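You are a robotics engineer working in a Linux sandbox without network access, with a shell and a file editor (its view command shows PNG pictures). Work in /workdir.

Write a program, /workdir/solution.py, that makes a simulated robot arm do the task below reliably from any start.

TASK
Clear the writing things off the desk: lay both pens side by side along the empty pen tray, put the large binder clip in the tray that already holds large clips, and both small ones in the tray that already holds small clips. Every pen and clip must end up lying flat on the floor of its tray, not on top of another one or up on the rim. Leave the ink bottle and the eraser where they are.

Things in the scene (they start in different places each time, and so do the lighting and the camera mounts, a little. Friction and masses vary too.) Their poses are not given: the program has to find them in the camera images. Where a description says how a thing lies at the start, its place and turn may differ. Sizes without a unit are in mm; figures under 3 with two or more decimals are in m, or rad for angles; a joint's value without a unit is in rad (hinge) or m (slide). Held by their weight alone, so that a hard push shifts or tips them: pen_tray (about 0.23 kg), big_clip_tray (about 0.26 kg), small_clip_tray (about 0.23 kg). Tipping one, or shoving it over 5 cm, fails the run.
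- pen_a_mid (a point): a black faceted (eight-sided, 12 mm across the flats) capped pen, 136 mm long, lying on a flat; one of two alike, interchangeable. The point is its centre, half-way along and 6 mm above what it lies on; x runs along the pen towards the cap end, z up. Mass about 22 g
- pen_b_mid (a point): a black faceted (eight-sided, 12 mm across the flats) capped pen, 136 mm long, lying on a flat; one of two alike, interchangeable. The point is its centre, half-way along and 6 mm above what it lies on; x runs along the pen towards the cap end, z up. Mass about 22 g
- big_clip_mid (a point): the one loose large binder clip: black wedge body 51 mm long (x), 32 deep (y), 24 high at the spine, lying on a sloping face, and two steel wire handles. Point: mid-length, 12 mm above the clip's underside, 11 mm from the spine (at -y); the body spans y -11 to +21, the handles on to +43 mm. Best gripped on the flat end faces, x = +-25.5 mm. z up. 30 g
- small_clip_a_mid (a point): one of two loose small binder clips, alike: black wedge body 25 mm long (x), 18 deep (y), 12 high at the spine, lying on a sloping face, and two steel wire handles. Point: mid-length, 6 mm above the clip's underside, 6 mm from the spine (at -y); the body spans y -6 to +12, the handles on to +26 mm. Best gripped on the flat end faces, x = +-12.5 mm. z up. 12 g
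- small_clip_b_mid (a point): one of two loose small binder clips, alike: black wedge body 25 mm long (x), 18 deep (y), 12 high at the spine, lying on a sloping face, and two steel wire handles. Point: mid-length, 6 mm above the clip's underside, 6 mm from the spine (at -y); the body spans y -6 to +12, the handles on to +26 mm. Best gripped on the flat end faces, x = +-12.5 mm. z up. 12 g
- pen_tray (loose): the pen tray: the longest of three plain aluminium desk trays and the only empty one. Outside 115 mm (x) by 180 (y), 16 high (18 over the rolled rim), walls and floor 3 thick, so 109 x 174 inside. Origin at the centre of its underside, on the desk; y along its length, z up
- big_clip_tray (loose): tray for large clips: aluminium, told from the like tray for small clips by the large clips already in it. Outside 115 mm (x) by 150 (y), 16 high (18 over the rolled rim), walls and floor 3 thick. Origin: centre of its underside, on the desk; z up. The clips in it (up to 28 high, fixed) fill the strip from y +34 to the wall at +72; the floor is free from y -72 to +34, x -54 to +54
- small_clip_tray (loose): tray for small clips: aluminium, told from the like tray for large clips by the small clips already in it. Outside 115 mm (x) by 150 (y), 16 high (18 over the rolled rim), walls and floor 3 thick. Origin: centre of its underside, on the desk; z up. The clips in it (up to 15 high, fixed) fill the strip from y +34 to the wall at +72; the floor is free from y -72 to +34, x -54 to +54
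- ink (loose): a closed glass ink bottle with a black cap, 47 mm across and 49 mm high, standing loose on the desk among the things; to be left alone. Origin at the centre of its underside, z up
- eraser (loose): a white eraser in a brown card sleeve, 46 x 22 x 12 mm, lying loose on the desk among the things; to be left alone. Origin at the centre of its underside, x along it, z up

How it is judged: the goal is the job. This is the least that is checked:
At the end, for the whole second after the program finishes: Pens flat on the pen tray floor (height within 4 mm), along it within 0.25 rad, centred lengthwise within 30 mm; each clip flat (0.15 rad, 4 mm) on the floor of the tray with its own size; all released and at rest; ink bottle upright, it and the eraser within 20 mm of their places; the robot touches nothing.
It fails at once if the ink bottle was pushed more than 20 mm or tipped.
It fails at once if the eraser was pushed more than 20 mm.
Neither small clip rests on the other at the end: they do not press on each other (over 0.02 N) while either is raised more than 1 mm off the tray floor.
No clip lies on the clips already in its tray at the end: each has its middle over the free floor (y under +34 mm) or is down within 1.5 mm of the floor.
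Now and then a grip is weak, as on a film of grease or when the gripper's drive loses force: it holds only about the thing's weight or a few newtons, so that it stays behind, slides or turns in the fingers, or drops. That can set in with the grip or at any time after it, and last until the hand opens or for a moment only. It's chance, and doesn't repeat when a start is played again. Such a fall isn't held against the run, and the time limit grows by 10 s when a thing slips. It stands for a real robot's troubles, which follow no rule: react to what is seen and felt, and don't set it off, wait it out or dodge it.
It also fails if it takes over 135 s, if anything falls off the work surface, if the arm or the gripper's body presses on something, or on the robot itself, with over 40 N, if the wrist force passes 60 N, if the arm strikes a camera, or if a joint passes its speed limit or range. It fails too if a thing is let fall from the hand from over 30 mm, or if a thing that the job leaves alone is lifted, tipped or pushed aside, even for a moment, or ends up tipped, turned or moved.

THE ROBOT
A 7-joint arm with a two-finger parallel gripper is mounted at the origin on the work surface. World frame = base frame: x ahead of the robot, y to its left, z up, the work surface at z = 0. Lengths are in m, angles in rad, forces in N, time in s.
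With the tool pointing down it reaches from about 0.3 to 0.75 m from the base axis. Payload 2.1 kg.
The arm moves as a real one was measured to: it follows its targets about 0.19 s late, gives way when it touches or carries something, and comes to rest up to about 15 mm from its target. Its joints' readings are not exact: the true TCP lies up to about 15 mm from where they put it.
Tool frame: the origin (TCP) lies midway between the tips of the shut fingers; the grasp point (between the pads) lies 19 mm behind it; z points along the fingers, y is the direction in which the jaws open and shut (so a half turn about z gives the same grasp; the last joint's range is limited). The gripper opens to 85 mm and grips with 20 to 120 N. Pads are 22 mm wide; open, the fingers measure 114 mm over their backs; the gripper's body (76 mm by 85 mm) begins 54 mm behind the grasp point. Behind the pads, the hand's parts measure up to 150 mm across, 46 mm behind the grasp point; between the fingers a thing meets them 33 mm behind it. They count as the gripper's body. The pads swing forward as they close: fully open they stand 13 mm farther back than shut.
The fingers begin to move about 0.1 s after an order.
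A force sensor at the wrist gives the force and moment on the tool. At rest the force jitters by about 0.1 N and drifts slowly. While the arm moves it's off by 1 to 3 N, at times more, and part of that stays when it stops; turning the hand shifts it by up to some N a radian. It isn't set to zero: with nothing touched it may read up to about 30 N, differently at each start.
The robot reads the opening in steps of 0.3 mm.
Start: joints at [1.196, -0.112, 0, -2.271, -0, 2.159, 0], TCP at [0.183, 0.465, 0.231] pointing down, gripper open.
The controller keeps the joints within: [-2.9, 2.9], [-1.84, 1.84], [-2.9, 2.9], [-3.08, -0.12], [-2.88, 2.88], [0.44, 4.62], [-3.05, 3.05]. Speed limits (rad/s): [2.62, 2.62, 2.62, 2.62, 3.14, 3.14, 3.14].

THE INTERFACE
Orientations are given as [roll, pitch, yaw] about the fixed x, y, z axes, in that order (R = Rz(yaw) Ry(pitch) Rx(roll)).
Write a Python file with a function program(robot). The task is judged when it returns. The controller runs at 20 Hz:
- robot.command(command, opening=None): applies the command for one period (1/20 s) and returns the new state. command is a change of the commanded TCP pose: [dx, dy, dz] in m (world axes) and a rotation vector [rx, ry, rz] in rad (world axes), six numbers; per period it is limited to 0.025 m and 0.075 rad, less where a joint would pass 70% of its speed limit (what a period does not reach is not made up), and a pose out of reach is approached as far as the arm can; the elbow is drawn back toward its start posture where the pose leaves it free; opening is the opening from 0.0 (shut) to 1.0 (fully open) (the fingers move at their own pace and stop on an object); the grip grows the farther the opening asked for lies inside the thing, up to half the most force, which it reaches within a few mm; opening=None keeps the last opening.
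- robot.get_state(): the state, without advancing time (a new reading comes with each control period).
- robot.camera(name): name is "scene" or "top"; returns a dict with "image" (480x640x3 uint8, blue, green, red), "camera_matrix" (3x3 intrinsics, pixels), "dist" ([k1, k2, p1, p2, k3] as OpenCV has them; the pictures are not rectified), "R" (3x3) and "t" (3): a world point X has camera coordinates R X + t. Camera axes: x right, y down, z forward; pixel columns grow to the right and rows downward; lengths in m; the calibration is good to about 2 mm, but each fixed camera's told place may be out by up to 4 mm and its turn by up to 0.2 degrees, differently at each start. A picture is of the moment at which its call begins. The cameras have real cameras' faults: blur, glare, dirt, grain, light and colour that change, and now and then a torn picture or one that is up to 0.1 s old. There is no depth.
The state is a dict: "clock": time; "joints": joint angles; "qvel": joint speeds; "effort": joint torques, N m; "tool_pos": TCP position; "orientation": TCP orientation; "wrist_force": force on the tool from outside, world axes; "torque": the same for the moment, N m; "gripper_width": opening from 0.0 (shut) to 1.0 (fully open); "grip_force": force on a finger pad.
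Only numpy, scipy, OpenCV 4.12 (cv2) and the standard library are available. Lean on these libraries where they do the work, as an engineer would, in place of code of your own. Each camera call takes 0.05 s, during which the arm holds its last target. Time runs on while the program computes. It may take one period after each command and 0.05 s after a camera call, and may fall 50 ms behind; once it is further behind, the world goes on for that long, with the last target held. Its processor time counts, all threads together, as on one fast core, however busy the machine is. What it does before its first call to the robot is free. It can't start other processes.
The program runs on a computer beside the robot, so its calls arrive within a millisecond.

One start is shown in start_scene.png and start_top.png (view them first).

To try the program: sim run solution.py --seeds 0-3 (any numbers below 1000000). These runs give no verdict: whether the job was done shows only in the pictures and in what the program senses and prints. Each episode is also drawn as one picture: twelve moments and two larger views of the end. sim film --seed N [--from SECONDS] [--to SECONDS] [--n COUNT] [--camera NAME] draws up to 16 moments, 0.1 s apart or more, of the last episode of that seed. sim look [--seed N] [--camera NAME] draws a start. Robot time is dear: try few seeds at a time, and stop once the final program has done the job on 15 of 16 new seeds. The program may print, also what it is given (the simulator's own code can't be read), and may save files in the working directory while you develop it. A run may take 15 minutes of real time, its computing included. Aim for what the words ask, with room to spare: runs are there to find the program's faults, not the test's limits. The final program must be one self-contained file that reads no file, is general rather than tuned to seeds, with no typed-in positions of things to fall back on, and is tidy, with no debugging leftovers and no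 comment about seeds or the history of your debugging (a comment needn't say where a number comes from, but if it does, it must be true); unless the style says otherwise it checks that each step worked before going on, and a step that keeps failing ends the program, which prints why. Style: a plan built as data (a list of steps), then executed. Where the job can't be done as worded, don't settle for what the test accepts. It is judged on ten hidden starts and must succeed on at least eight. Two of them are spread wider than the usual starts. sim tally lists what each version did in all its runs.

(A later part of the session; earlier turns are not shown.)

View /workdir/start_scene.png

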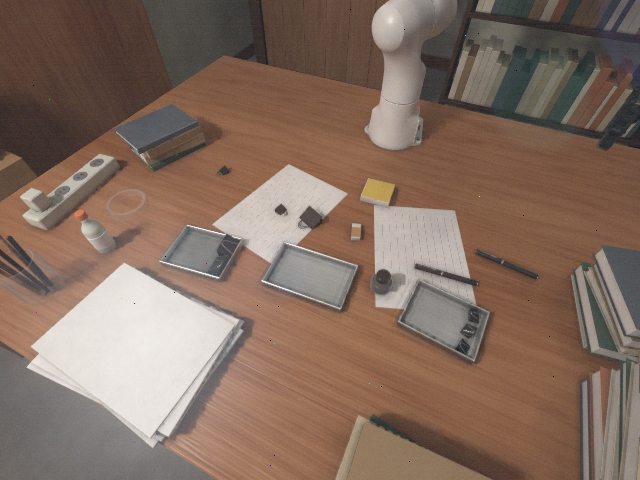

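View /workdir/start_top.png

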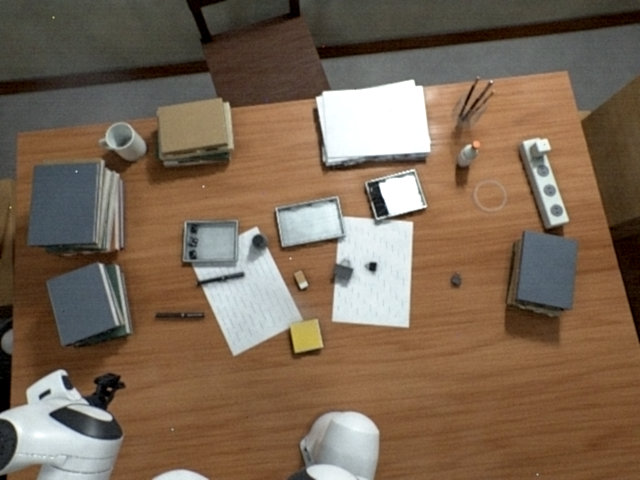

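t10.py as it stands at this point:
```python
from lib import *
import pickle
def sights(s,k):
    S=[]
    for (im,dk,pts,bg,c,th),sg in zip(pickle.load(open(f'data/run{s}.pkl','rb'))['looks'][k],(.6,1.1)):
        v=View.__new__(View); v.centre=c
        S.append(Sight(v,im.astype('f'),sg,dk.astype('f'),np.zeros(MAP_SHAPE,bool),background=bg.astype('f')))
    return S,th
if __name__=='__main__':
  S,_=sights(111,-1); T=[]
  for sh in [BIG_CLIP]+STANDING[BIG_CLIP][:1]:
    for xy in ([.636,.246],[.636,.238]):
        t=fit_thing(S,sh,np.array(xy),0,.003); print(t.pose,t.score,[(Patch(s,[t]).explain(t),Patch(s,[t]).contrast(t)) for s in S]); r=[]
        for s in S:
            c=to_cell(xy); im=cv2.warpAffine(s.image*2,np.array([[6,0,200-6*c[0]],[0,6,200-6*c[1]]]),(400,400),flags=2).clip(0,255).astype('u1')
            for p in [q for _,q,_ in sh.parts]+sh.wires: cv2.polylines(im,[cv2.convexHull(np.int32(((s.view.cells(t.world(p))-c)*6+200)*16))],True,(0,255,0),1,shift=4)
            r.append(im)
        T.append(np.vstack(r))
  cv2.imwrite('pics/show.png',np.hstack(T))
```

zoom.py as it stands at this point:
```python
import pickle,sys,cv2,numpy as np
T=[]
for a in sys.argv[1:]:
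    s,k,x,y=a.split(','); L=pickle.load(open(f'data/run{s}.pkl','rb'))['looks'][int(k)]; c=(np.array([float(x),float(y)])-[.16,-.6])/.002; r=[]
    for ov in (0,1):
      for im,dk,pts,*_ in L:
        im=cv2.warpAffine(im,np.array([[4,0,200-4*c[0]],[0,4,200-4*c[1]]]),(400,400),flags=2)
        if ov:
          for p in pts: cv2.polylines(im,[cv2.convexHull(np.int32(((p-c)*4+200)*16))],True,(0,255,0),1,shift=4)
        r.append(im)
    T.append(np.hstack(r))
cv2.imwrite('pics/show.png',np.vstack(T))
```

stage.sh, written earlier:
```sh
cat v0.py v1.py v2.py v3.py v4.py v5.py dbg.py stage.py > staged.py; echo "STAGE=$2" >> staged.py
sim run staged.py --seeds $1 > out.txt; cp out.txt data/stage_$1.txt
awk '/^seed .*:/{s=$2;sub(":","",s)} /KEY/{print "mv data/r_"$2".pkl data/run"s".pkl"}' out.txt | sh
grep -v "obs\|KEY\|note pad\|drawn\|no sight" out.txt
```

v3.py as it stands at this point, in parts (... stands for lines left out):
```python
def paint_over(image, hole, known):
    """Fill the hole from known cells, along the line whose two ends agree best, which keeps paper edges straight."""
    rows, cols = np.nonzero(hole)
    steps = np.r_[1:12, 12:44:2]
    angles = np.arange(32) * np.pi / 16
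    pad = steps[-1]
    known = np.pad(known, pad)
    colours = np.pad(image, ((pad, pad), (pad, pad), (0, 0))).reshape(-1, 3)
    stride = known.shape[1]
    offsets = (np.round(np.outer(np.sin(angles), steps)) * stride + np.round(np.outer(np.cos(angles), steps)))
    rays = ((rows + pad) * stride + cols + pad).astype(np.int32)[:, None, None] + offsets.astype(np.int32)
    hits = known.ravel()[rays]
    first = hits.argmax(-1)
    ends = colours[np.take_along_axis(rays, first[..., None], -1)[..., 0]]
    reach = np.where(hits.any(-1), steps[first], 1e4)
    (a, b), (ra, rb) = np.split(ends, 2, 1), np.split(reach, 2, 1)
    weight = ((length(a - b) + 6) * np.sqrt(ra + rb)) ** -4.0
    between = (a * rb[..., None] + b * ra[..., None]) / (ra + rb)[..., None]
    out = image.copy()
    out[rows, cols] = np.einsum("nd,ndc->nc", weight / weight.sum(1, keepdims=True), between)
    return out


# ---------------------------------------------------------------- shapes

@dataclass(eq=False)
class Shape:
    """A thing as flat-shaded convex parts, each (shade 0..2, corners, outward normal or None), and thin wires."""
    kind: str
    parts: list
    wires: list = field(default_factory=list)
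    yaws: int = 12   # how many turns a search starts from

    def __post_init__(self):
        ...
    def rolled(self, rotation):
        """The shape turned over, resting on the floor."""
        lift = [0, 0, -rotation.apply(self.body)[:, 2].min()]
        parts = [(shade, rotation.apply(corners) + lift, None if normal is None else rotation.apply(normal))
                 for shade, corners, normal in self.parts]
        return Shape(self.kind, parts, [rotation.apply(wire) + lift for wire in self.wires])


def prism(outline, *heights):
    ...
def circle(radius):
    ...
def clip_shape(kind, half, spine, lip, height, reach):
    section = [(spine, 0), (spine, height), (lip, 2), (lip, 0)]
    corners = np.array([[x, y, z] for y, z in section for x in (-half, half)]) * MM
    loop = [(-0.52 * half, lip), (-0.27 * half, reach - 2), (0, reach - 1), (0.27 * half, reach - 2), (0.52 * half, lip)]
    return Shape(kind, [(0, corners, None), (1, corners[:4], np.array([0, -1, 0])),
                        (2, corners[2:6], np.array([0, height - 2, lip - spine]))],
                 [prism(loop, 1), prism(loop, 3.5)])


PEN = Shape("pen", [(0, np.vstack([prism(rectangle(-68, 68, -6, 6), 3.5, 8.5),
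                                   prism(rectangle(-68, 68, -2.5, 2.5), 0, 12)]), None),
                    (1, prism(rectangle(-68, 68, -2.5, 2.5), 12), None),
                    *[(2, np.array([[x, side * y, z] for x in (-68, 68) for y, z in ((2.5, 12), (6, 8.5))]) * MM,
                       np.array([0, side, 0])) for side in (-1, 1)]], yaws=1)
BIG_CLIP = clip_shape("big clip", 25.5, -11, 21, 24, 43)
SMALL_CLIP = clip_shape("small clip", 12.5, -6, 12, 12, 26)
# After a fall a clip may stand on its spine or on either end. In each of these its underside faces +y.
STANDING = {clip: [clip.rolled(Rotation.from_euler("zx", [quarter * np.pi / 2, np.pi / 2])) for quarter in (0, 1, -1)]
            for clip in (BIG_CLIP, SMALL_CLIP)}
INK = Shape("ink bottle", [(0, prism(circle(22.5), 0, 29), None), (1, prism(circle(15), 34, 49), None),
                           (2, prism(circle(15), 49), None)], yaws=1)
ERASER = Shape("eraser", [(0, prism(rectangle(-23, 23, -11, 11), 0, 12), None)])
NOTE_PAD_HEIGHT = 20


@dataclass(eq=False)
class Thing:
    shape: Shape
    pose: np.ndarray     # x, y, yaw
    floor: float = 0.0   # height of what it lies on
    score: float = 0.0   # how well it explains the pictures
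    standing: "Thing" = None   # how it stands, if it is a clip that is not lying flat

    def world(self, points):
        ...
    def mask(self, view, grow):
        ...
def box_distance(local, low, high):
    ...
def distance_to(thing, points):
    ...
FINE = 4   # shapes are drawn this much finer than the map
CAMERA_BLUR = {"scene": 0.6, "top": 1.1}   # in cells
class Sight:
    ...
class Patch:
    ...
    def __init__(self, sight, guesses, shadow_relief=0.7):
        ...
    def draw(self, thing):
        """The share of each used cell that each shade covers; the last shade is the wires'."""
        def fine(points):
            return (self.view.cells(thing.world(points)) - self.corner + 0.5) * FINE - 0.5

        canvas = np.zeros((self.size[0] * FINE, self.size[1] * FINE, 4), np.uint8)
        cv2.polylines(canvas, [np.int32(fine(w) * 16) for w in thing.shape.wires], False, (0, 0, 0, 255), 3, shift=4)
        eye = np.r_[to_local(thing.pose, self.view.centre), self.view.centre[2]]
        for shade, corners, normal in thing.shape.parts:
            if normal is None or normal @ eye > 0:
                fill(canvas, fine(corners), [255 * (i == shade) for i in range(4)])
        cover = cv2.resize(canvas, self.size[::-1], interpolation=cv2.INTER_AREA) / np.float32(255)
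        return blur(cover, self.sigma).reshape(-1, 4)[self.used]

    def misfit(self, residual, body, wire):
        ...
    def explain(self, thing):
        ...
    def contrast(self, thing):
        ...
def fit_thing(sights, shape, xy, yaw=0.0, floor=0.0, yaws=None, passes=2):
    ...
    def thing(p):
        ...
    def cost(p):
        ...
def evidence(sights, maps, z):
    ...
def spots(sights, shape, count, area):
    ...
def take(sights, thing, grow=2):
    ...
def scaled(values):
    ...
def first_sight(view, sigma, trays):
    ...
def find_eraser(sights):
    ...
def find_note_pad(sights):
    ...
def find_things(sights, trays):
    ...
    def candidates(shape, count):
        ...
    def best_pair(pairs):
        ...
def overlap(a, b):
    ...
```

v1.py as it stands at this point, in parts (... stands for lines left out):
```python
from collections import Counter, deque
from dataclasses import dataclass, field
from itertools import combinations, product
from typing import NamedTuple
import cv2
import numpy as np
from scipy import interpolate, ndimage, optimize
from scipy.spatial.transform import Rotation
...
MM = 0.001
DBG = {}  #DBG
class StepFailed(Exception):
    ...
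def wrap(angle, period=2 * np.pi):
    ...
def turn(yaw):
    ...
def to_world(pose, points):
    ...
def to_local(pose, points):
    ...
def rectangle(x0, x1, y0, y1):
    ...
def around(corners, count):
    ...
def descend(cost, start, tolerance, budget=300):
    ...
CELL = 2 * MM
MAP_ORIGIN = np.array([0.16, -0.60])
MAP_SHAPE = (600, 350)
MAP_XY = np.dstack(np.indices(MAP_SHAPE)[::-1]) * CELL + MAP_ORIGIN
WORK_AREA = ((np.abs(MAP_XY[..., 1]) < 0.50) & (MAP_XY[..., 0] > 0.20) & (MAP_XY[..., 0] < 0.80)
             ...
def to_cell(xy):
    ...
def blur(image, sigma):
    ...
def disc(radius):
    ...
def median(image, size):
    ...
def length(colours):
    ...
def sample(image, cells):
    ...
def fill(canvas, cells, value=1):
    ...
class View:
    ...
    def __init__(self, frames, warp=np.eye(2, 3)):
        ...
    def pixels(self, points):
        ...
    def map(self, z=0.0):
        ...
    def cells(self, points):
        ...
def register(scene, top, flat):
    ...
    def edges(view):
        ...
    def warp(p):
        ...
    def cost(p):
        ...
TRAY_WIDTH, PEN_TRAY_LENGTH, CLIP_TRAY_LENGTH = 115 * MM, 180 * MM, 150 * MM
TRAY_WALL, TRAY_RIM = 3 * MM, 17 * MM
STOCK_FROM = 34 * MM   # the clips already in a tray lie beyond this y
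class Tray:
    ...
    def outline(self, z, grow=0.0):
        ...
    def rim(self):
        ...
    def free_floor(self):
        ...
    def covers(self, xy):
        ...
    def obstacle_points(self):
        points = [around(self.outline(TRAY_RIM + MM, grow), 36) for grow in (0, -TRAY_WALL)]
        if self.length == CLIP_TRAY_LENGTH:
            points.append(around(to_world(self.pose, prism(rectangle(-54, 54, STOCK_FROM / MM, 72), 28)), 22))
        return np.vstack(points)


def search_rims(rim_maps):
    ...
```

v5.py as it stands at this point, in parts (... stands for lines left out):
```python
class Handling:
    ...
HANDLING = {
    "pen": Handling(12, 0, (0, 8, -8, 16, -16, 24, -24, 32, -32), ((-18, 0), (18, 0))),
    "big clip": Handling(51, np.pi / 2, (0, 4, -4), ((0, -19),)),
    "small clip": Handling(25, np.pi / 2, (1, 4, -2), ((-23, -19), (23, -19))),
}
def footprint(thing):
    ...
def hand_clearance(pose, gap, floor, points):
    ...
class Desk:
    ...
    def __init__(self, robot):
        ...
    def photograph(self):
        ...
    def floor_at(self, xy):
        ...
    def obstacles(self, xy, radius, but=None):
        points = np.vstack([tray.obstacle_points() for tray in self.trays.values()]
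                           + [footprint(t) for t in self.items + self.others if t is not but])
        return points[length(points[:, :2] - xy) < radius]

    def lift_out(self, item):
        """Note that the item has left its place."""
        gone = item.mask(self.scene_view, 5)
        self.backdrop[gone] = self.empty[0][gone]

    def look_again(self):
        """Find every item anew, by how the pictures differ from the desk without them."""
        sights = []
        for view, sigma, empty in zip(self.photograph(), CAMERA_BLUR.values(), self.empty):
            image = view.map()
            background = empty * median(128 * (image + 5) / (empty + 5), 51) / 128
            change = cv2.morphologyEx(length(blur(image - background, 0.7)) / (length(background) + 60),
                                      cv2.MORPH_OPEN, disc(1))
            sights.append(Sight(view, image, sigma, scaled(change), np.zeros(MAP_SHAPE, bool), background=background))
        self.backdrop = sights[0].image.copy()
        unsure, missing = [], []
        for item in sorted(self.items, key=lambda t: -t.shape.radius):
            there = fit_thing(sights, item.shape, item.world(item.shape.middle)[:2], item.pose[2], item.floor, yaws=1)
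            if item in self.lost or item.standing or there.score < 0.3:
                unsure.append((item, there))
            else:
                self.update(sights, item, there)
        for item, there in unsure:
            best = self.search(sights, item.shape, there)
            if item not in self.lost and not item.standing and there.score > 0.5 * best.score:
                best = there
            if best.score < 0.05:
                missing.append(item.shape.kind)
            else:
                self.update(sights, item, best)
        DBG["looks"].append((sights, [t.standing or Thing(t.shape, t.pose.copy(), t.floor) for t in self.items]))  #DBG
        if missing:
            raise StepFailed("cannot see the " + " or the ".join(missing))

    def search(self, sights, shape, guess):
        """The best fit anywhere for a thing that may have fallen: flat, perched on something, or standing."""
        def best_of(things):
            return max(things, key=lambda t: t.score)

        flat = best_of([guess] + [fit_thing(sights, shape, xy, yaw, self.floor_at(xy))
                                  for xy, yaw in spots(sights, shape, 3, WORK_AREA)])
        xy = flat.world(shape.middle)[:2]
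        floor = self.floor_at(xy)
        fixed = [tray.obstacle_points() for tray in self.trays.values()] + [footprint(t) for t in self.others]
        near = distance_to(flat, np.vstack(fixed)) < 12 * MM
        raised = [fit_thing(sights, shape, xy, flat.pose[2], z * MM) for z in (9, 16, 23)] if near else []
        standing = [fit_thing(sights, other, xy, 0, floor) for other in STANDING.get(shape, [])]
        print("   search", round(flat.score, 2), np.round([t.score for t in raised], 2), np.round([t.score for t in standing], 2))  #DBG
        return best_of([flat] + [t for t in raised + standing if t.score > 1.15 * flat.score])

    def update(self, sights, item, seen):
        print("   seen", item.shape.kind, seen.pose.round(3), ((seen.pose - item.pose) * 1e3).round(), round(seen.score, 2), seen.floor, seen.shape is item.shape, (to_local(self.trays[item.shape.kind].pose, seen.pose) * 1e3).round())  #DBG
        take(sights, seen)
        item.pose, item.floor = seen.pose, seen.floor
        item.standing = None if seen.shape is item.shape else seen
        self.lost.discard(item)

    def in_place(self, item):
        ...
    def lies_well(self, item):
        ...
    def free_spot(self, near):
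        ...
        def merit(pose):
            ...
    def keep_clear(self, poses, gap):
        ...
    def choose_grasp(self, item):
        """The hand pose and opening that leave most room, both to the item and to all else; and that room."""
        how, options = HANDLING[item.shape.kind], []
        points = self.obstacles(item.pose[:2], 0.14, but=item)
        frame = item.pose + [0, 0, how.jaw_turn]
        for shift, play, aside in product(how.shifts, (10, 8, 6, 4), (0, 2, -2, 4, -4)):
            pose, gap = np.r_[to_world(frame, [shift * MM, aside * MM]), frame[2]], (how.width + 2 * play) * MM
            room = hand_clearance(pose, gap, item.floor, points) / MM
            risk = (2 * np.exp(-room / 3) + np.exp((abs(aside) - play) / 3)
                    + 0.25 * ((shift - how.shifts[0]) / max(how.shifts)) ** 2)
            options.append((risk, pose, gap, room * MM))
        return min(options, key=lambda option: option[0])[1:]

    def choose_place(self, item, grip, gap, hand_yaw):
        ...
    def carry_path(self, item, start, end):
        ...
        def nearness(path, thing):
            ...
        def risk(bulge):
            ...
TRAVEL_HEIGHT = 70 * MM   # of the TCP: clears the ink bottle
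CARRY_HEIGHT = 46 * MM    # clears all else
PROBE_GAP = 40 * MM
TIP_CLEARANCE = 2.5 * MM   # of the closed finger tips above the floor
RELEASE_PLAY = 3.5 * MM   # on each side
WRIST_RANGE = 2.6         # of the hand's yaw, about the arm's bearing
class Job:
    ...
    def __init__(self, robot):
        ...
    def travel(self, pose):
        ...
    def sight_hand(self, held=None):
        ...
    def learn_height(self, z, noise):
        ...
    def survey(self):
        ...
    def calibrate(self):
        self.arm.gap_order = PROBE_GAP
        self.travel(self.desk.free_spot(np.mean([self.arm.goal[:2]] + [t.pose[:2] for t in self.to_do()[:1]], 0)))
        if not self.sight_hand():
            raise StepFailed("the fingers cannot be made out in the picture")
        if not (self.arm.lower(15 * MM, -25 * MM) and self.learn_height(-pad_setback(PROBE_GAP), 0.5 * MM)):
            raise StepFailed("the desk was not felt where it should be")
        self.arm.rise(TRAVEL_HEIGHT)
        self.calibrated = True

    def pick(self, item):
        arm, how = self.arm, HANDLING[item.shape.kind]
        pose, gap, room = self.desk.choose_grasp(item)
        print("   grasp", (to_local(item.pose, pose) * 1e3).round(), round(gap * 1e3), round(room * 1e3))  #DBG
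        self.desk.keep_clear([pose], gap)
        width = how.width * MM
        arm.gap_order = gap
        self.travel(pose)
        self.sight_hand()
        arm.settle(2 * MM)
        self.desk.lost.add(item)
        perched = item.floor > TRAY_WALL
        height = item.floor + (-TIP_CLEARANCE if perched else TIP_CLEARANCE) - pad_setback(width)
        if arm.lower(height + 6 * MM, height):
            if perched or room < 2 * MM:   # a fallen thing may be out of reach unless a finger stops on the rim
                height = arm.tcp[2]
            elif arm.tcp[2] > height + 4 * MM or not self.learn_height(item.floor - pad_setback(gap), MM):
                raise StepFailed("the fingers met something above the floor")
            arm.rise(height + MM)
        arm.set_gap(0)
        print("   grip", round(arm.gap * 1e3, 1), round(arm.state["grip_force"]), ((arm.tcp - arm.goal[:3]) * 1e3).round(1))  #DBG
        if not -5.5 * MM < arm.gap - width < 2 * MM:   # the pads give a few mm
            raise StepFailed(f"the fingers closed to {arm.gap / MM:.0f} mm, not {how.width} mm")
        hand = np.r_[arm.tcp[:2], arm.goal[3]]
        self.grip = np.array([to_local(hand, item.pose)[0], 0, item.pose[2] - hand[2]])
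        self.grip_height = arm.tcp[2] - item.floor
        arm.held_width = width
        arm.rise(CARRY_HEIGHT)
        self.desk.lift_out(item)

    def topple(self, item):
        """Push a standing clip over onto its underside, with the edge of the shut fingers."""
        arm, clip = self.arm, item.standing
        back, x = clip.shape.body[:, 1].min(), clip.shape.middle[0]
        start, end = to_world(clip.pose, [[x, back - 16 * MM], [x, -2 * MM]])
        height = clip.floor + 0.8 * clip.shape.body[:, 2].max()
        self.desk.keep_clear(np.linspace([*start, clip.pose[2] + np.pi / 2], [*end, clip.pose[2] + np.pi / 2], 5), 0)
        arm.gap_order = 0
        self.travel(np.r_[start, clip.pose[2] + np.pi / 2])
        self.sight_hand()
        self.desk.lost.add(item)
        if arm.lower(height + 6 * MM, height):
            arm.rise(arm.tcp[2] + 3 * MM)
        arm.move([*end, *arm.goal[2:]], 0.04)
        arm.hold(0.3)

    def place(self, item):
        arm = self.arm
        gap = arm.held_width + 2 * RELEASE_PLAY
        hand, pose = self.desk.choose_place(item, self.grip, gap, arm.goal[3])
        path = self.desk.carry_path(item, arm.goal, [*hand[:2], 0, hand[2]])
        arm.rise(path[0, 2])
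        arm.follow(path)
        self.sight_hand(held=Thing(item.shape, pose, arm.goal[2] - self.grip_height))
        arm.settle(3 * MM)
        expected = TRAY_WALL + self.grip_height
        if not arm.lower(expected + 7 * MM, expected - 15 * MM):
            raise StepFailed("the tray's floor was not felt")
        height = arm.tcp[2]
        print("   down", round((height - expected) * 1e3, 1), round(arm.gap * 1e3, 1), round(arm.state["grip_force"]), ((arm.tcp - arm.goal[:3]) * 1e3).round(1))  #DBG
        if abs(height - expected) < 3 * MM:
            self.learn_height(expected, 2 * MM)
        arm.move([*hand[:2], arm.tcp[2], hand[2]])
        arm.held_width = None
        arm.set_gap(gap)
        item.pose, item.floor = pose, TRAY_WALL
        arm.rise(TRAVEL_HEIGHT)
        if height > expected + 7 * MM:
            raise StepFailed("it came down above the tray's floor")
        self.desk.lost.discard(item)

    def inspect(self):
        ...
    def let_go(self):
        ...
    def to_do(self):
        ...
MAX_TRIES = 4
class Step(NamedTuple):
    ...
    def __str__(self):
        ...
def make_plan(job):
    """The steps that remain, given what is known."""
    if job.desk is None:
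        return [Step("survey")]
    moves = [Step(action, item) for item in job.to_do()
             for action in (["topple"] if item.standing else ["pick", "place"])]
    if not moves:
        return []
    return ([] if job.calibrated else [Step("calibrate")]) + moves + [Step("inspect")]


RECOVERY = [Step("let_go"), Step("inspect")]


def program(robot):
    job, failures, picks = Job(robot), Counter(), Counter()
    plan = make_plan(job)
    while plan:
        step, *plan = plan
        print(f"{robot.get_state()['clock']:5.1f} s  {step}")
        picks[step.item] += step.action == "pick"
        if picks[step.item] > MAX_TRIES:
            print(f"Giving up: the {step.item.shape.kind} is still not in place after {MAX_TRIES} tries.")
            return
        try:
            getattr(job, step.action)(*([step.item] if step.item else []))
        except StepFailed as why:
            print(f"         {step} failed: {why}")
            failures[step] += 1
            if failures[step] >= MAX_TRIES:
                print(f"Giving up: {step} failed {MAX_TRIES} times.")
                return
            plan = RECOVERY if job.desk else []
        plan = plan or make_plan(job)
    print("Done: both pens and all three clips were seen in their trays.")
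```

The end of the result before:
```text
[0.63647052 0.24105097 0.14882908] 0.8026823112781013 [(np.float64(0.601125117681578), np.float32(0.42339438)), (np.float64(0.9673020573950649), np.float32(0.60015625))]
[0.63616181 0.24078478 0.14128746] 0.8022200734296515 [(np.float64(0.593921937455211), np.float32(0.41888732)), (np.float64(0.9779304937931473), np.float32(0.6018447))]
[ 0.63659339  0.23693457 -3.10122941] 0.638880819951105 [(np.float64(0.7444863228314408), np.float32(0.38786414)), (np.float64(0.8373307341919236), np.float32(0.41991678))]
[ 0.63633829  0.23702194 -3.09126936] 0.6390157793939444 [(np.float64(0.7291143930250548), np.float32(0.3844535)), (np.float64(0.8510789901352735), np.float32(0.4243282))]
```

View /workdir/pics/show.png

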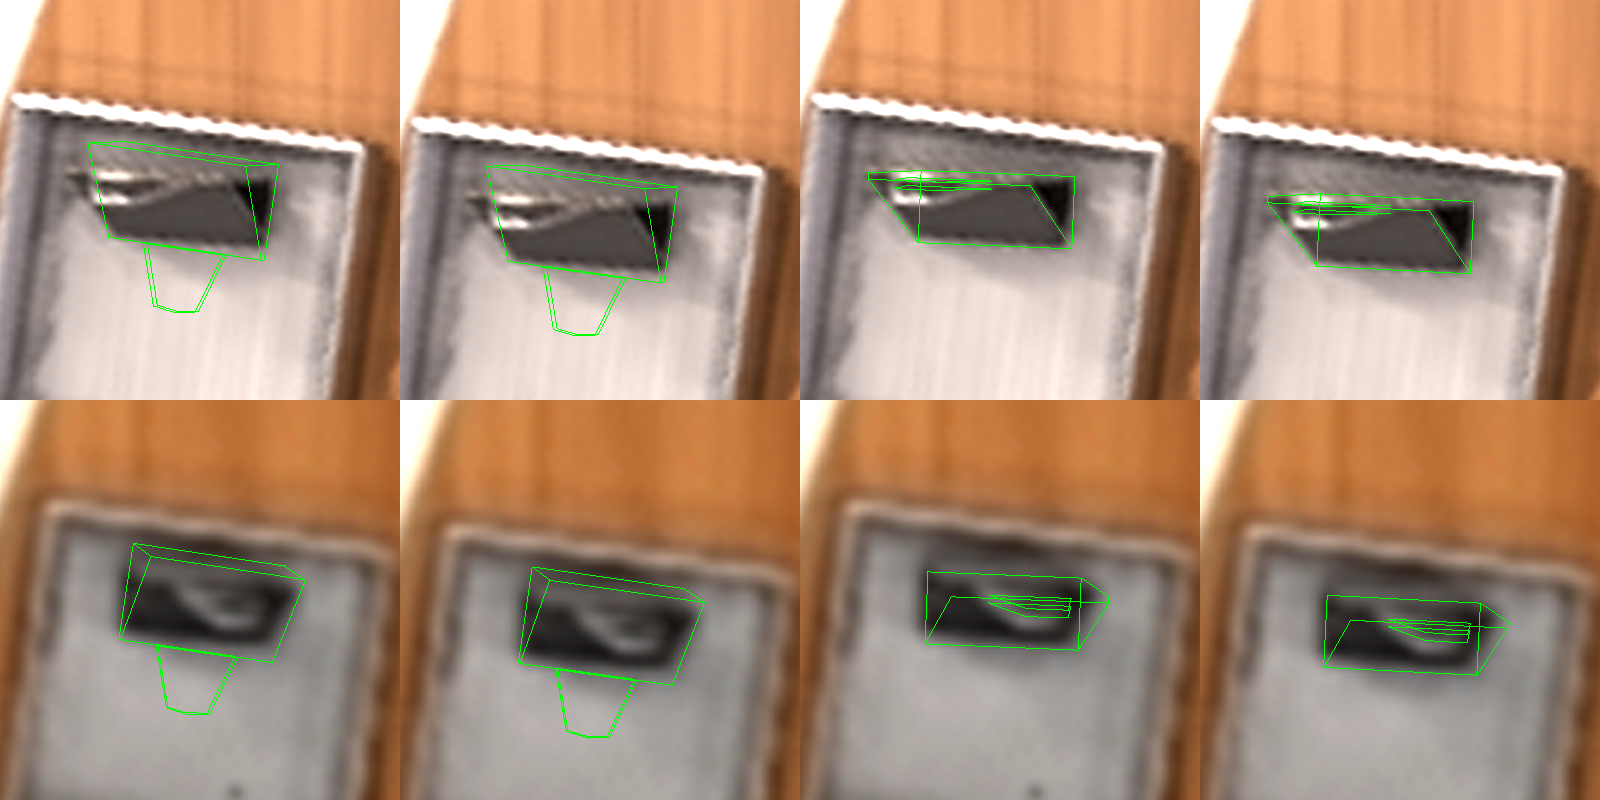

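```bash
cd /workdir; python3 - <<'E'
s=open('v3.py').read()
a=s.index("        cv2.polylines(canvas"); b=s.index("        eye =")
s=s[:a]+"        wires = [np.int32(fine(wire) * 16) for wire in thing.shape.wires]\n        cv2.polylines(canvas, wires, False, (0, 0, 0, 255), 3, shift=4)\n"+s[b:]
s=s.replace("        cover = cv2.resize(canvas","        if thing.shape.wires_in_front:\n            cv2.polylines(canvas, wires, False, (0, 0, 0, 255), 4, shift=4)\n        cover = cv2.resize(canvas")
s=s.replace("a search starts from\n","a search starts from\n    wires_in_front: bool = False\n").replace("for wire in self.wires])","for wire in self.wires], wires_in_front=True)")
s=s.replace("prism(loop, 3.5)])","prism(loop, 3) + np.outer([0, 1, 1, 1, 0], [0, 0, 0.2 * height * MM])])")
open('v3.py','w').write(s)
s=open('v1.py').read()
s=s.replace("points.append(around(to_world(self.pose, prism(rectangle(-54, 54, STOCK_FROM / MM, 72), 28)), 22))","stock = list(product(range(-54, 55, 6), np.arange(STOCK_FROM / MM, 72, 6)))\n            points.append(to_world(self.pose, prism(stock, 28)))")
open('v1.py','w').write(s)
s=open('v5.py').read()
s=s.replace('''        return best_of([flat] + [t for t in raised + standing if t.score > 1.15 * flat.score])''','''        lying = best_of([flat] + [t for t in raised if t.score > 1.15 * flat.score])
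        # In doubt a clip counts as standing: the push that topples it would pass over a flat one.
        return best_of([t for t in standing if t.score > 0.9 * lying.score] or [lying])''')
s=s.replace('''picks[step.item] += step.action == "pick"''','''picks[step.item] += step.action in ("pick", "topple")''').replace("picks","tries")
s=s.replace("risk = (2 * np.exp(-room / 3)","risk = (2 * np.exp(-max(room, -3) / 3)")
open('v5.py','w').write(s)
E
cat v0.py v1.py v2.py v3.py v4.py v5.py > lib.py; cat > t11.py <<'E'
from t10 import *
from multiprocessing import Pool
def run(s):
    S,th=sights(s,-1); o=f'{s}'
    for k,p,f in th:
        if 'clip' in k:
            sh=BIG_CLIP if k[0]=='b' else SMALL_CLIP; xy=Thing(sh,p).world(sh.middle)[:2]
            sc=np.array([fit_thing(S,x,xy,0,f).score for x in [sh]+STANDING[sh]]); o+=f' {k[0]} {sc[0]:.2f} {(sc[1:]/sc[0]).round(2)}'
    return o
print('\n'.join(Pool(4).map(run,[111,110,0,1,2,3,4,5,6,100,101,102,103,104,105])))
E
OMP_NUM_THREADS=1 python3 t11.py
```

```text
111 b 0.81 [0.98 0.46 0.53] s 1.71 [0.51 0.37 0.34] s 1.40 [0.53 0.31 0.25]
110 b 2.55 [0.53 0.26 0.25] s 2.42 [0.33 0.4  0.46] s 1.04 [0.67 0.58 0.55]
0 b 0.63 [0.45 0.42 0.47] s 1.73 [0.51 0.23 0.32] s 1.43 [0.63 0.38 0.43]
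1 b 1.31 [0.5  0.29 0.13] s 1.86 [0.55 0.39 0.37] s 0.90 [0.55 0.4  0.48]
2 b 1.49 [0.46 0.43 0.42] s 1.84 [0.48 0.19 0.3 ] s 1.96 [0.54 0.31 0.31]
3 b 1.20 [0.4  0.23 0.16] s 1.02 [0.78 0.6  0.54] s 1.19 [0.59 0.25 0.45]
4 b 2.21 [0.5  0.21 0.25] s 0.96 [0.44 0.26 0.18] s 0.79 [0.51 0.3  0.2 ]
5 b 2.27 [0.45 0.3  0.4 ] s 1.78 [0.66 0.28 0.36] s 1.78 [0.63 0.3  0.37]
6 b 2.08 [0.59 0.32 0.33] s 1.84 [0.57 0.38 0.37] s 1.63 [0.54 0.26 0.32]
100 b 2.04 [0.46 0.48 0.43] s 1.24 [0.49 0.28 0.33] s 1.28 [0.51 0.34 0.3 ]
101 b 2.34 [0.55 0.35 0.3 ] s 1.52 [0.62 0.39 0.44] s 1.86 [0.61 0.35 0.36]
102 b 2.65 [0.61 0.28 0.27] s 1.75 [0.56 0.38 0.36] s 1.76 [0.53 0.34 0.33]
103 b 2.68 [0.63 0.25 0.19] s 1.71 [0.6  0.38 0.39] s 1.39 [0.69 0.49 0.46]
104 b 2.64 [0.6  0.25 0.28] s 1.87 [0.69 0.29 0.31] s 1.87 [0.66 0.33 0.33]
105 b 2.07 [0.59 0.41 0.43] s 1.28 [0.56 0.42 0.36] s 1.14 [0.48 0.36 0.32]
```

```bash
cd /workdir; sed -i 's/0.9 \* lying.score/0.85 * lying.score/' v5.py; sh stage.sh 110 '{"pen":(15,0,1.2),"small clip":(0,48,0)}' | grep -v "\[-\?0. -\?0\.\| 0.0 True"; sh stage.sh 111 '{"big clip":(0,-68,0)}' | grep -v " 0.0 True"
```

```text
seed 110: stopped at 135.01 s: out of time (135.01 s, 17.63 s of it while the program computed)
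  peaks (forces smoothed over 0.04 s; joint_speed as a share of its limit): {'wrist_N': 11.88, 'joint_speed': 0.63}
  printed:
      0.1 s  survey
      3.8 s  calibrate
      9.3 s  pick big clip
       grip 49.2 63 [1.8 1.8 3.7]
     16.5 s  place big clip
       down -0.4 49.2 64 [-1.1  0.1  7.1]
     21.4 s  pick small clip
       grasp [-0.  1.] 45 22
       grip 22.3 59 [1.3 0.7 2.3]
     28.4 s  place small clip
       STAGED (0, 48, 0)
       down 12.0 22.3 62 [-3.6 -0.8  4.6]
             place small clip failed: it came down above the tray's floor
     32.7 s  let_go
     32.7 s  inspect
       seen big clip [0.563 0.301 0.016] [-3.  2. -9.] 2.58 0.003 True [ -3. -32.]
       search 1.46 [1.35 1.03 0.74] [0.84 0.61 0.59]
       seen small clip [0.634 0.139 1.495] [16. 52.  0.] 1.46 0.003 True [-1. 35.]
     38.4 s  pick small clip
       grasp [0. 1.] 45 -2
       grip 3.0 49 [ 1.9 -2.3  6.4]
             pick small clip failed: the fingers closed to 3 mm, not 25 mm
     44.4 s  let_go
     45.2 s  inspect
       search 0.45 [0.43 0.32 0.24] [0.4  0.23 0.29]
       seen small clip [0.624 0.133 1.37 ] [ -11.   -6. -125.] 0.4 0.003 False [-11.  28.]
     50.9 s  topple small clip
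     57.4 s  pick small clip
       grasp [-0.  1.] 45 10
       grip 22.3 59 [1.7 0.3 2.2]
     63.0 s  place small clip
       down 1.0 22.3 59 [-1.   0.   6.4]
     69.7 s  pick pen
       grip 9.5 60 [ 1.4 -0.6  2.5]
     75.5 s  place pen
       STAGED (15, 0, 1.2)
       down 12.2 9.5 61 [-1.9 -0.2  4.8]
             place pen failed: it came down above the tray's floor
     80.2 s  let_go
     80.2 s  inspect
       seen small clip [0.667 0.085 1.549] [ 3.  2. 54.] 2.08 0.003 True [ 36. -17.]
       search 0.58 [0.64 0.6  0.53] []
       seen pen [ 0.653 -0.262  0.373] [   33.     4. -1197.] 0.58 0.003 True [15.  4.]
       search 0.53 [0.48 0.34 0.21] [0.47 0.3  0.36]
       seen small clip [0.6   0.139 1.477] [-24.   5. 108.] 0.47 0.003 False [-35.  32.]
     87.2 s  pick pen
       grip 10.3 58 [ 0.9 -0.6  1.1]
     95.1 s  place pen
       down -0.7 10.3 59 [-0.3  0.3  9. ]
    101.4 s  topple small clip
    107.4 s  pick pen
       grip 9.5 61 [ 1.2 -0.9  2.3]
    113.3 s  place pen
       down 0.5 9.5 61 [-1.2  0.6  7.6]
    119.2 s  inspect
       seen pen [ 0.619 -0.266  1.583] [-1. -0. 14.] 0.94 0.003 True [-19.  -0.]
       seen pen [ 0.658 -0.263  1.578] [2. 2. 8.] 0.88 0.003 True [20.  2.]
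       search 1.51 [] [0.83 0.48 0.43]
       seen small clip [0.651 0.095 1.651] [-16.  11. 101.] 1.51 0.003 True [19. -8.]
       search 0.34 [0.27 0.06 0.09] [0.43 0.42 0.21]
       seen small clip [0.594 0.159 0.334] [   -6.    21. -1143.] 0.43 0.003 False [-43.  52.]
    128.1 s  pick small clip
       grasp [-2.  1.] 41 8
       grip 22.6 59 [1.9 0.3 2. ]
1 run
seed 111: ran (125.24 s, 19.49 s of it while the program computed)
  peaks (forces smoothed over 0.04 s; joint_speed as a share of its limit): {'wrist_N': 9.45, 'joint_speed': 0.63}
  printed:
      0.1 s  survey
      4.6 s  calibrate
     10.0 s  pick small clip
       grasp [0. 1.] 45 100
       grip 22.3 60 [1.5 1.1 2.5]
     15.4 s  place small clip
       down -0.1 22.3 61 [-1.2  0.3  5.3]
     20.4 s  pick pen
       grasp [0. 0.] 32 87
       grip 9.5 60 [ 1.3 -0.   2.4]
     25.6 s  place pen
       down 1.5 9.5 61 [ 1.7 -0.8  9.4]
     31.6 s  pick big clip
       grasp [0. 0.] 71 17
       grip 49.2 63 [ 1.8 -0.6  3.1]
     37.2 s  place big clip
       STAGED (0, -68, 0)
       down 11.0 50.7 4 [0.3 0.3 5.9]
             place big clip failed: it came down above the tray's floor
     43.0 s  let_go
     43.0 s  inspect
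       seen pen [ 0.603 -0.272  1.638] [ 6.  2. 20.] 0.77 0.003 True [-12.   2.]
       seen small clip [ 0.536  0.037 -1.485] [-3.  1. 20.] 1.62 0.003 True [-35. -18.]
       search 0.83 [0.75 0.66 0.59] [0.81 0.39 0.45]
       seen big clip [ 0.635  0.237 -3.05 ] [ 5.00e+00 -5.30e+01 -6.34e+03] 0.81 0.003 False [ -3. -56.]
     48.7 s  topple big clip
     55.4 s  pick pen
       grasp [0. 0.] 32 69
       grip 9.5 60 [1.3 0.4 2.2]
     62.7 s  place pen
             place pen failed: it slipped out of the fingers
     62.8 s  let_go
     63.4 s  inspect
       seen pen [ 0.603 -0.272  1.638] [0. 0. 0.] 0.75 0.003 True [-12.   2.]
       seen small clip [ 0.536  0.036 -1.483] [ 0. -0.  2.] 1.6 0.003 True [-35. -18.]
       search 1.19 [] []
       search 0.38 [0.33 0.25 0.2 ] [0.49 0.23 0.21]
       seen big clip [ 0.623  0.216 -3.058] [-12. -21.  -7.] 0.49 0.003 False [-18. -75.]
     70.2 s  topple big clip
     76.4 s  pick pen
       grasp [0. 0.] 32 69
       grip 9.5 60 [1.3 0.5 2.3]
     83.5 s  place pen
       down 1.2 9.5 60 [ 0.9 -0.4  8. ]
     89.8 s  pick small clip
       grasp [-0.  1.] 45 100
       grip 22.3 59 [ 0.9 -0.8  2.8]
     95.5 s  place small clip
       down 0.3 22.3 59 [1.1 0.2 5.3]
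    102.7 s  inspect
       seen pen [ 0.604 -0.272  1.641] [0. 0. 3.] 0.7 0.003 True [-12.   2.]
       seen pen [ 0.633 -0.267  1.634] [-0.  5. 16.] 0.66 0.003 True [18.  5.]
       seen small clip [0.609 0.042 1.663] [ 5.  2. 26.] 1.73 0.003 True [ 38. -18.]
       seen small clip [ 0.536  0.036 -1.479] [-0. -0.  4.] 1.57 0.003 True [-35. -18.]
       search 0.36 [0.11 0.14 0.15] [0.57 0.19 0.35]
       seen big clip [0.651 0.382 0.148] [  28.  167. 3205.] 0.57 0.0 False [34. 85.]
    109.5 s  topple big clip
    116.6 s  inspect
       seen pen [ 0.604 -0.272  1.64 ] [ 0. -0. -1.] 0.72 0.003 True [-12.   2.]
       seen pen [ 0.633 -0.267  1.634] [0. 0. 0.] 0.68 0.003 True [18.  5.]
       seen small clip [0.609 0.042 1.663] [0. 0. 0.] 1.73 0.003 True [ 38. -18.]
       seen small clip [ 0.536  0.036 -1.479] [0. 0. 0.] 1.58 0.003 True [-35. -18.]
       search 0.5 [0.41 0.43 0.44] [0.15 0.17 0.19]
    123.9 s  pick big clip
    Giving up: the big clip is still not in place after 4 tries.
1 run
```

```bash
cd /workdir; python3 zoom.py 110,2,.625,.11 111,2,.636,.24 111,3,.64,.30 111,4,.64,.30; grep "seen big" out.txt
```

View /workdir/pics/show.png

```text
       seen big clip [ 0.635  0.237 -3.05 ] [ 5.00e+00 -5.30e+01 -6.34e+03] 0.81 0.003 False [ -3. -56.]
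       seen big clip [ 0.623  0.216 -3.058] [-12. -21.  -7.] 0.49 0.003 False [-18. -75.]
       seen big clip [0.651 0.382 0.148] [  28.  167. 3205.] 0.57 0.0 False [34. 85.]
       seen big clip [0.649 0.374 0.124] [ -2.  -8. -24.] 0.5 0.0 True [31. 78.]
```

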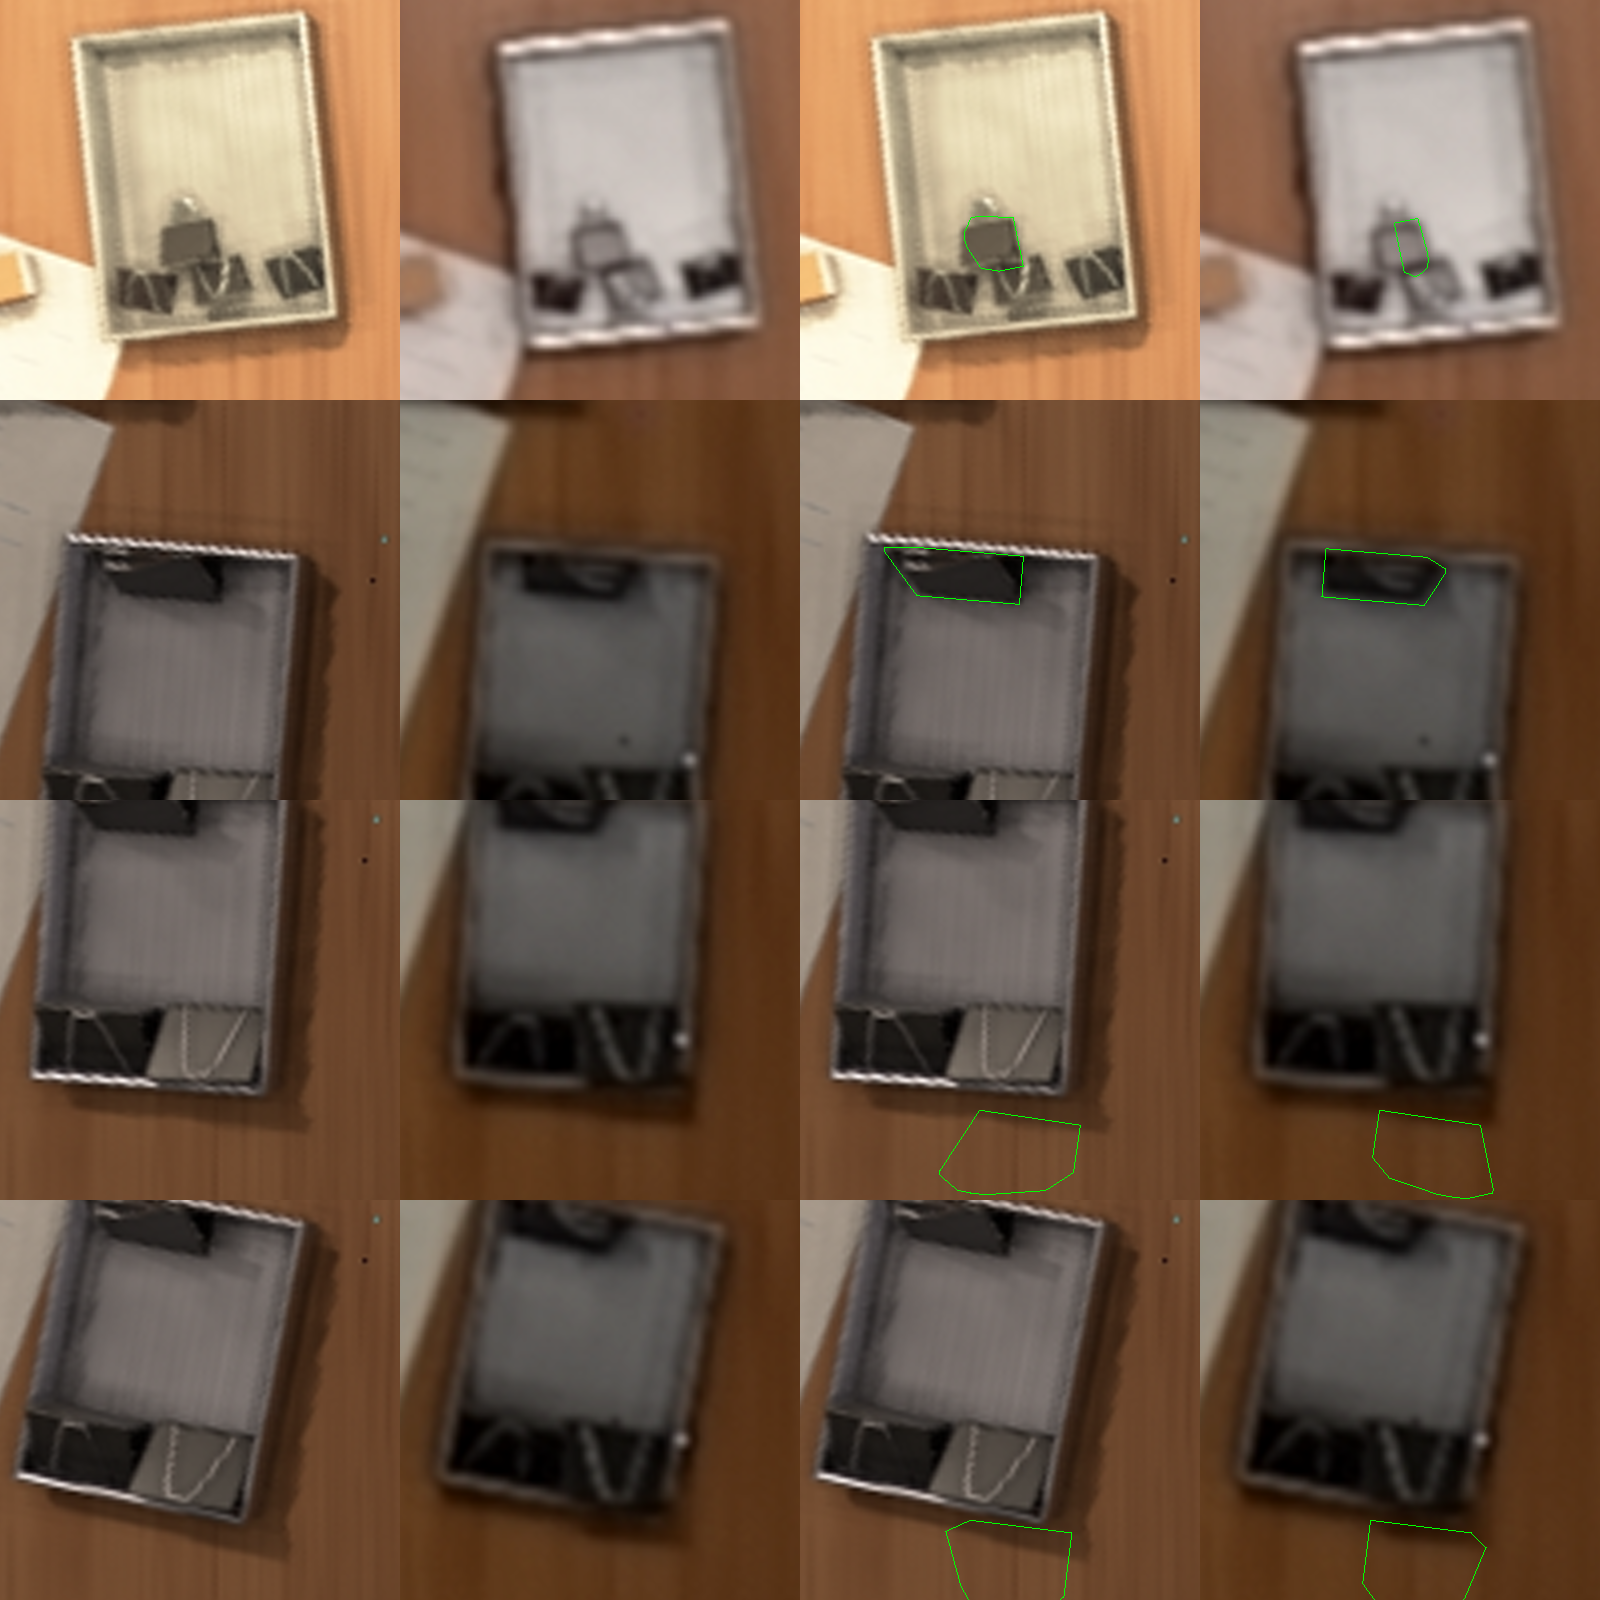

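```bash
cd /workdir; python3 - <<'E'
s=open('v3.py').read()
s=s.replace('''"""The shape turned over, resting on the floor."""
        lift = [0, 0, -''','''"""The shape stood up on the floor, about its back edge."""
        lift = [0, self.body[:, 1].min(), -''')
s=s.replace('''    standing: "Thing" = None   # how it stands, if it is a clip that is not lying flat
''','''    standing: Shape = None   # how it stands, if it is a clip that is not lying flat

    def as_it_is(self):
        return Thing(self.standing or self.shape, self.pose, self.floor)
''')
open('v3.py','w').write(s)
s=open('v5.py').read()
s=s.replace("[t.standing or Thing(t.shape, t.pose.copy(), t.floor) for","[t.as_it_is() for").replace("is item.shape else seen\n","is item.shape else seen.shape\n")
s=s.replace('''        # In doubt a clip counts as standing: the push that topples it would pass over a flat one.
        return best_of([t for t in standing if t.score > 0.85 * lying.score] or [lying])''','''        odds = 0.85 if shape is BIG_CLIP else 1.05   # with its shadow, a standing large clip looks much like a flat one
        return best_of([t for t in standing if t.score > odds * lying.score] or [lying])''')
s=s.replace('''        frame = item.pose + [0, 0, how.jaw_turn]
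''','''        frame = item.pose + [0, 0, how.jaw_turn]
        if item.standing:
            frame[:2] = item.world(item.standing.middle)[:2]
''')
s=s.replace("[footprint(t) for t in self.items + self.others if","[footprint(t.as_it_is()) for t in self.items + self.others if").replace("gone = item.mask","gone = item.as_it_is().mask").replace("held=Thing(item.shape,","held=Thing(item.standing or item.shape,")
a=s.index("        arm, clip = self.arm"); b=s.index("        self.sight_hand()\n        self.desk.lost.add")
s=s[:a]+'''        arm, body, yaw = self.arm, item.standing.body, item.pose[2] + np.pi / 2
        x, back, front = item.standing.middle[0], body[:, 1].min(), body[:, 1].max()
        start, end, reach = to_world(item.pose, [[x, back - 16 * MM], [x, front - 2 * MM], [x, front + 10 * MM]])
        height = item.floor + 0.8 * body[:, 2].max()
        if len(self.desk.obstacles(reach, 12 * MM, but=item)):
            raise StepFailed("there is no room for it to fall")
        self.desk.keep_clear(np.linspace([*start, yaw], [*reach, yaw], 5), 0)
        arm.gap_order = 0
        self.travel(np.r_[start, yaw])
'''+s[b:]
a=s.index("    moves = [Step"); b=s.index("RECOVERY = ")
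s=s[:a]+'''    moves = []
    for item in job.to_do():
        on_end = item.standing and item.standing is not STANDING[item.shape][0]
        if not on_end:
            moves += [Step("pick", item), Step("place", item)]
        if item.standing:
            moves.append(Step("topple", item))
            break   # what comes next depends on how it falls
    if not moves:
        return []
    return ([] if job.calibrated else [Step("calibrate")]) + moves + [Step("inspect")]


'''+s[b:]
open('v5.py','w').write(s)
E
sh stage.sh 111 '{"big clip":(0,-68,0)}' | grep -v " 0.0 True"; sh stage.sh 112 '{"pen":(45,0,0.3),"small clip":(-10,-68,1.57)}' | grep -v " 0.0 True"
```

```text
seed 111: ran (116.81 s, 17.51 s of it while the program computed)
  peaks (forces smoothed over 0.04 s; joint_speed as a share of its limit): {'wrist_N': 9.75, 'joint_speed': 0.63}
  printed:
      0.1 s  survey
      4.8 s  calibrate
     10.1 s  pick small clip
       grasp [0. 1.] 45 100
       grip 22.3 60 [1.5 1.1 2.5]
     15.6 s  place small clip
       down -0.1 22.3 61 [-1.1  0.2  5.3]
     20.7 s  pick pen
       grasp [0. 0.] 32 87
       grip 9.5 60 [ 1.3 -0.   2.4]
     25.9 s  place pen
       down 1.7 9.5 60 [ 1.6 -0.7  8.7]
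     31.9 s  pick big clip
       grasp [0. 0.] 71 17
       grip 49.2 63 [ 1.8 -0.6  3.2]
     37.5 s  place big clip
       STAGED (0, -68, 0)
       down 12.8 49.2 63 [-0.   0.5  7.7]
             place big clip failed: it came down above the tray's floor
     43.3 s  let_go
     43.3 s  inspect
       seen pen [ 0.603 -0.272  1.637] [ 6.  2. 18.] 0.79 0.003 True [-12.   2.]
       seen small clip [ 0.536  0.036 -1.482] [-3.  1. 23.] 1.62 0.003 True [-35. -18.]
       search 0.85 [0.76 0.68 0.62] [0.77 0.39 0.4 ]
       seen big clip [ 0.64   0.225 -2.977] [    9.   -64. -6267.] 0.77 0.003 False [ -0. -69.]
     49.4 s  pick big clip
       grasp [  0. -23.] 63 8
       grip 49.7 62 [1.  0.5 2.3]
     56.2 s  place big clip
       down -0.4 49.7 63 [-0.5 -0.4  4.3]
     61.5 s  topple big clip
     66.2 s  inspect
       seen pen [ 0.603 -0.272  1.637] [0. 0. 0.] 0.73 0.003 True [-12.   2.]
       seen small clip [ 0.536  0.036 -1.482] [0. 0. 0.] 1.56 0.003 True [-35. -18.]
       search 0.43 [0.4  0.41 0.41] [0.24 0.15 0.22]
     73.5 s  pick pen
       grasp [0. 0.] 32 69
       grip 9.5 60 [1.4 0.3 2.3]
     80.1 s  place pen
       down 1.4 9.5 60 [ 1.  -0.4  8.6]
     86.4 s  pick small clip
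       grasp [-0.  1.] 45 100
       grip 22.3 59 [ 0.9 -0.8  2.8]
     92.2 s  place small clip
       down 0.4 22.3 60 [1.1 0.2 5.1]
     99.4 s  pick big clip
       grasp [0. 0.] 71 -4
       grip 0.0 3 [7.7 2.  6.2]
             pick big clip failed: the fingers closed to 0 mm, not 51 mm
    106.3 s  let_go
    107.2 s  inspect
       seen pen [ 0.603 -0.272  1.639] [0. 0. 2.] 0.71 0.003 True [-12.   2.]
       seen pen [ 0.633 -0.267  1.635] [-1.  5. 16.] 0.67 0.003 True [18.  5.]
       seen small clip [0.606 0.041 1.588] [  3.   1. -49.] 1.64 0.003 True [ 35. -18.]
       seen small clip [ 0.536  0.036 -1.476] [-0.  0.  5.] 1.56 0.003 True [-35. -18.]
       search 0.5 [0.33 0.35 0.36] [0.42 0.1  0.22]
       seen big clip [ 0.655  0.373 -2.995] [ 17. 155. -27.] 0.5 0.003 True [37. 76.]
    115.5 s  pick big clip
    Giving up: the big clip is still not in place after 4 tries.
1 run
seed 112: ran (114.46 s, 11.66 s of it while the program computed)
  peaks (forces smoothed over 0.04 s; joint_speed as a share of its limit): {'wrist_N': 9.44, 'joint_speed': 0.51}
  printed:
      0.1 s  survey
      5.7 s  calibrate
     11.0 s  pick pen
       grasp [0. 0.] 32 80
       grip 9.5 60 [1.  1.  2.2]
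     16.0 s  place pen
       STAGED (45, 0, 0.3)
       down 12.2 9.5 61 [-0.  -1.2  4.8]
             place pen failed: it came down above the tray's floor
     21.2 s  let_go
     21.2 s  inspect
       search 1.09 [] []
       seen pen [0.617 0.251 1.276] [  40.   -6. -149.] 1.09 0.003 True [22. -0.]
     24.5 s  pick pen
       grasp [0. 0.] 32 100
       grip 9.5 60 [0.7 0.7 2.6]
     30.0 s  place pen
       down 0.7 9.5 60 [-0.4 -0.9  8. ]
     35.5 s  pick big clip
       grasp [0. 0.] 71 52
       grip 49.2 62 [ 2.2 -0.2  3.4]
     40.9 s  place big clip
       down -2.7 50.4 16 [ 1.6 -1.2  8.4]
     47.0 s  pick small clip
       grasp [-0.  1.] 45 100
       grip 22.3 59 [ 1.3 -0.6  2.8]
     54.0 s  place small clip
       STAGED (-10, -68, 1.57)
       down 14.1 22.3 60 [-0.8  0.3  6. ]
             place small clip failed: it came down above the tray's floor
     59.7 s  let_go
     59.7 s  inspect
       seen pen [0.572 0.257 1.466] [-5. -1. 41.] 0.4 0.003 True [-23.  -2.]
       seen pen [0.617 0.251 1.276] [0. 0. 0.] 1.12 0.003 True [22. -0.]
       seen big clip [ 0.626 -0.323  3.087] [ 1.  3. 14.] 1.6 0.003 True [ 1. -1.]
       search 0.86 [0.7  0.45 0.29] [1.15 0.5  0.67]
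       seen small clip [ 0.71  -0.011  3.02 ] [  23.  -43. 4492.] 1.15 0.003 False [-14. -64.]
     66.1 s  pick small clip
       grasp [  0. -14.] 41 5
       grip 22.8 59 [0.3 0.1 1.9]
     73.9 s  place small clip
       down -0.8 22.8 59 [-1.  -0.1  8.8]
     80.2 s  topple small clip
     84.8 s  inspect
       seen pen [0.572 0.257 1.466] [0. 0. 0.] 0.4 0.003 True [-23.  -2.]
       seen pen [0.617 0.252 1.273] [ 0.  0. -2.] 1.1 0.003 True [22.  0.]
       seen big clip [ 0.625 -0.323  3.071] [ -0.   0. -16.] 1.6 0.003 True [ 0. -1.]
       search 0.9 [0.65 0.42 0.49] [1.12 0.44 0.39]
       seen small clip [0.684 0.032 1.687] [-22.  -1.  18.] 1.12 0.003 False [-36. -18.]
     91.2 s  pick pen
       grasp [-16.   0.] 24 8
       grip 9.8 60 [0.1 0.2 1.8]
     97.8 s  place pen
       down 5.0 9.5 63 [ 2.5  0.4 12.2]
    101.8 s  pick small clip
       grasp [ -0. -11.] 45 15
       grip 22.8 59 [1.7 0.1 1.7]
    108.0 s  place small clip
       down -0.4 22.8 60 [-1.3 -0.1  4.6]
    113.2 s  topple small clip
    Giving up: the small clip is still not in place after 4 tries.
1 run
```

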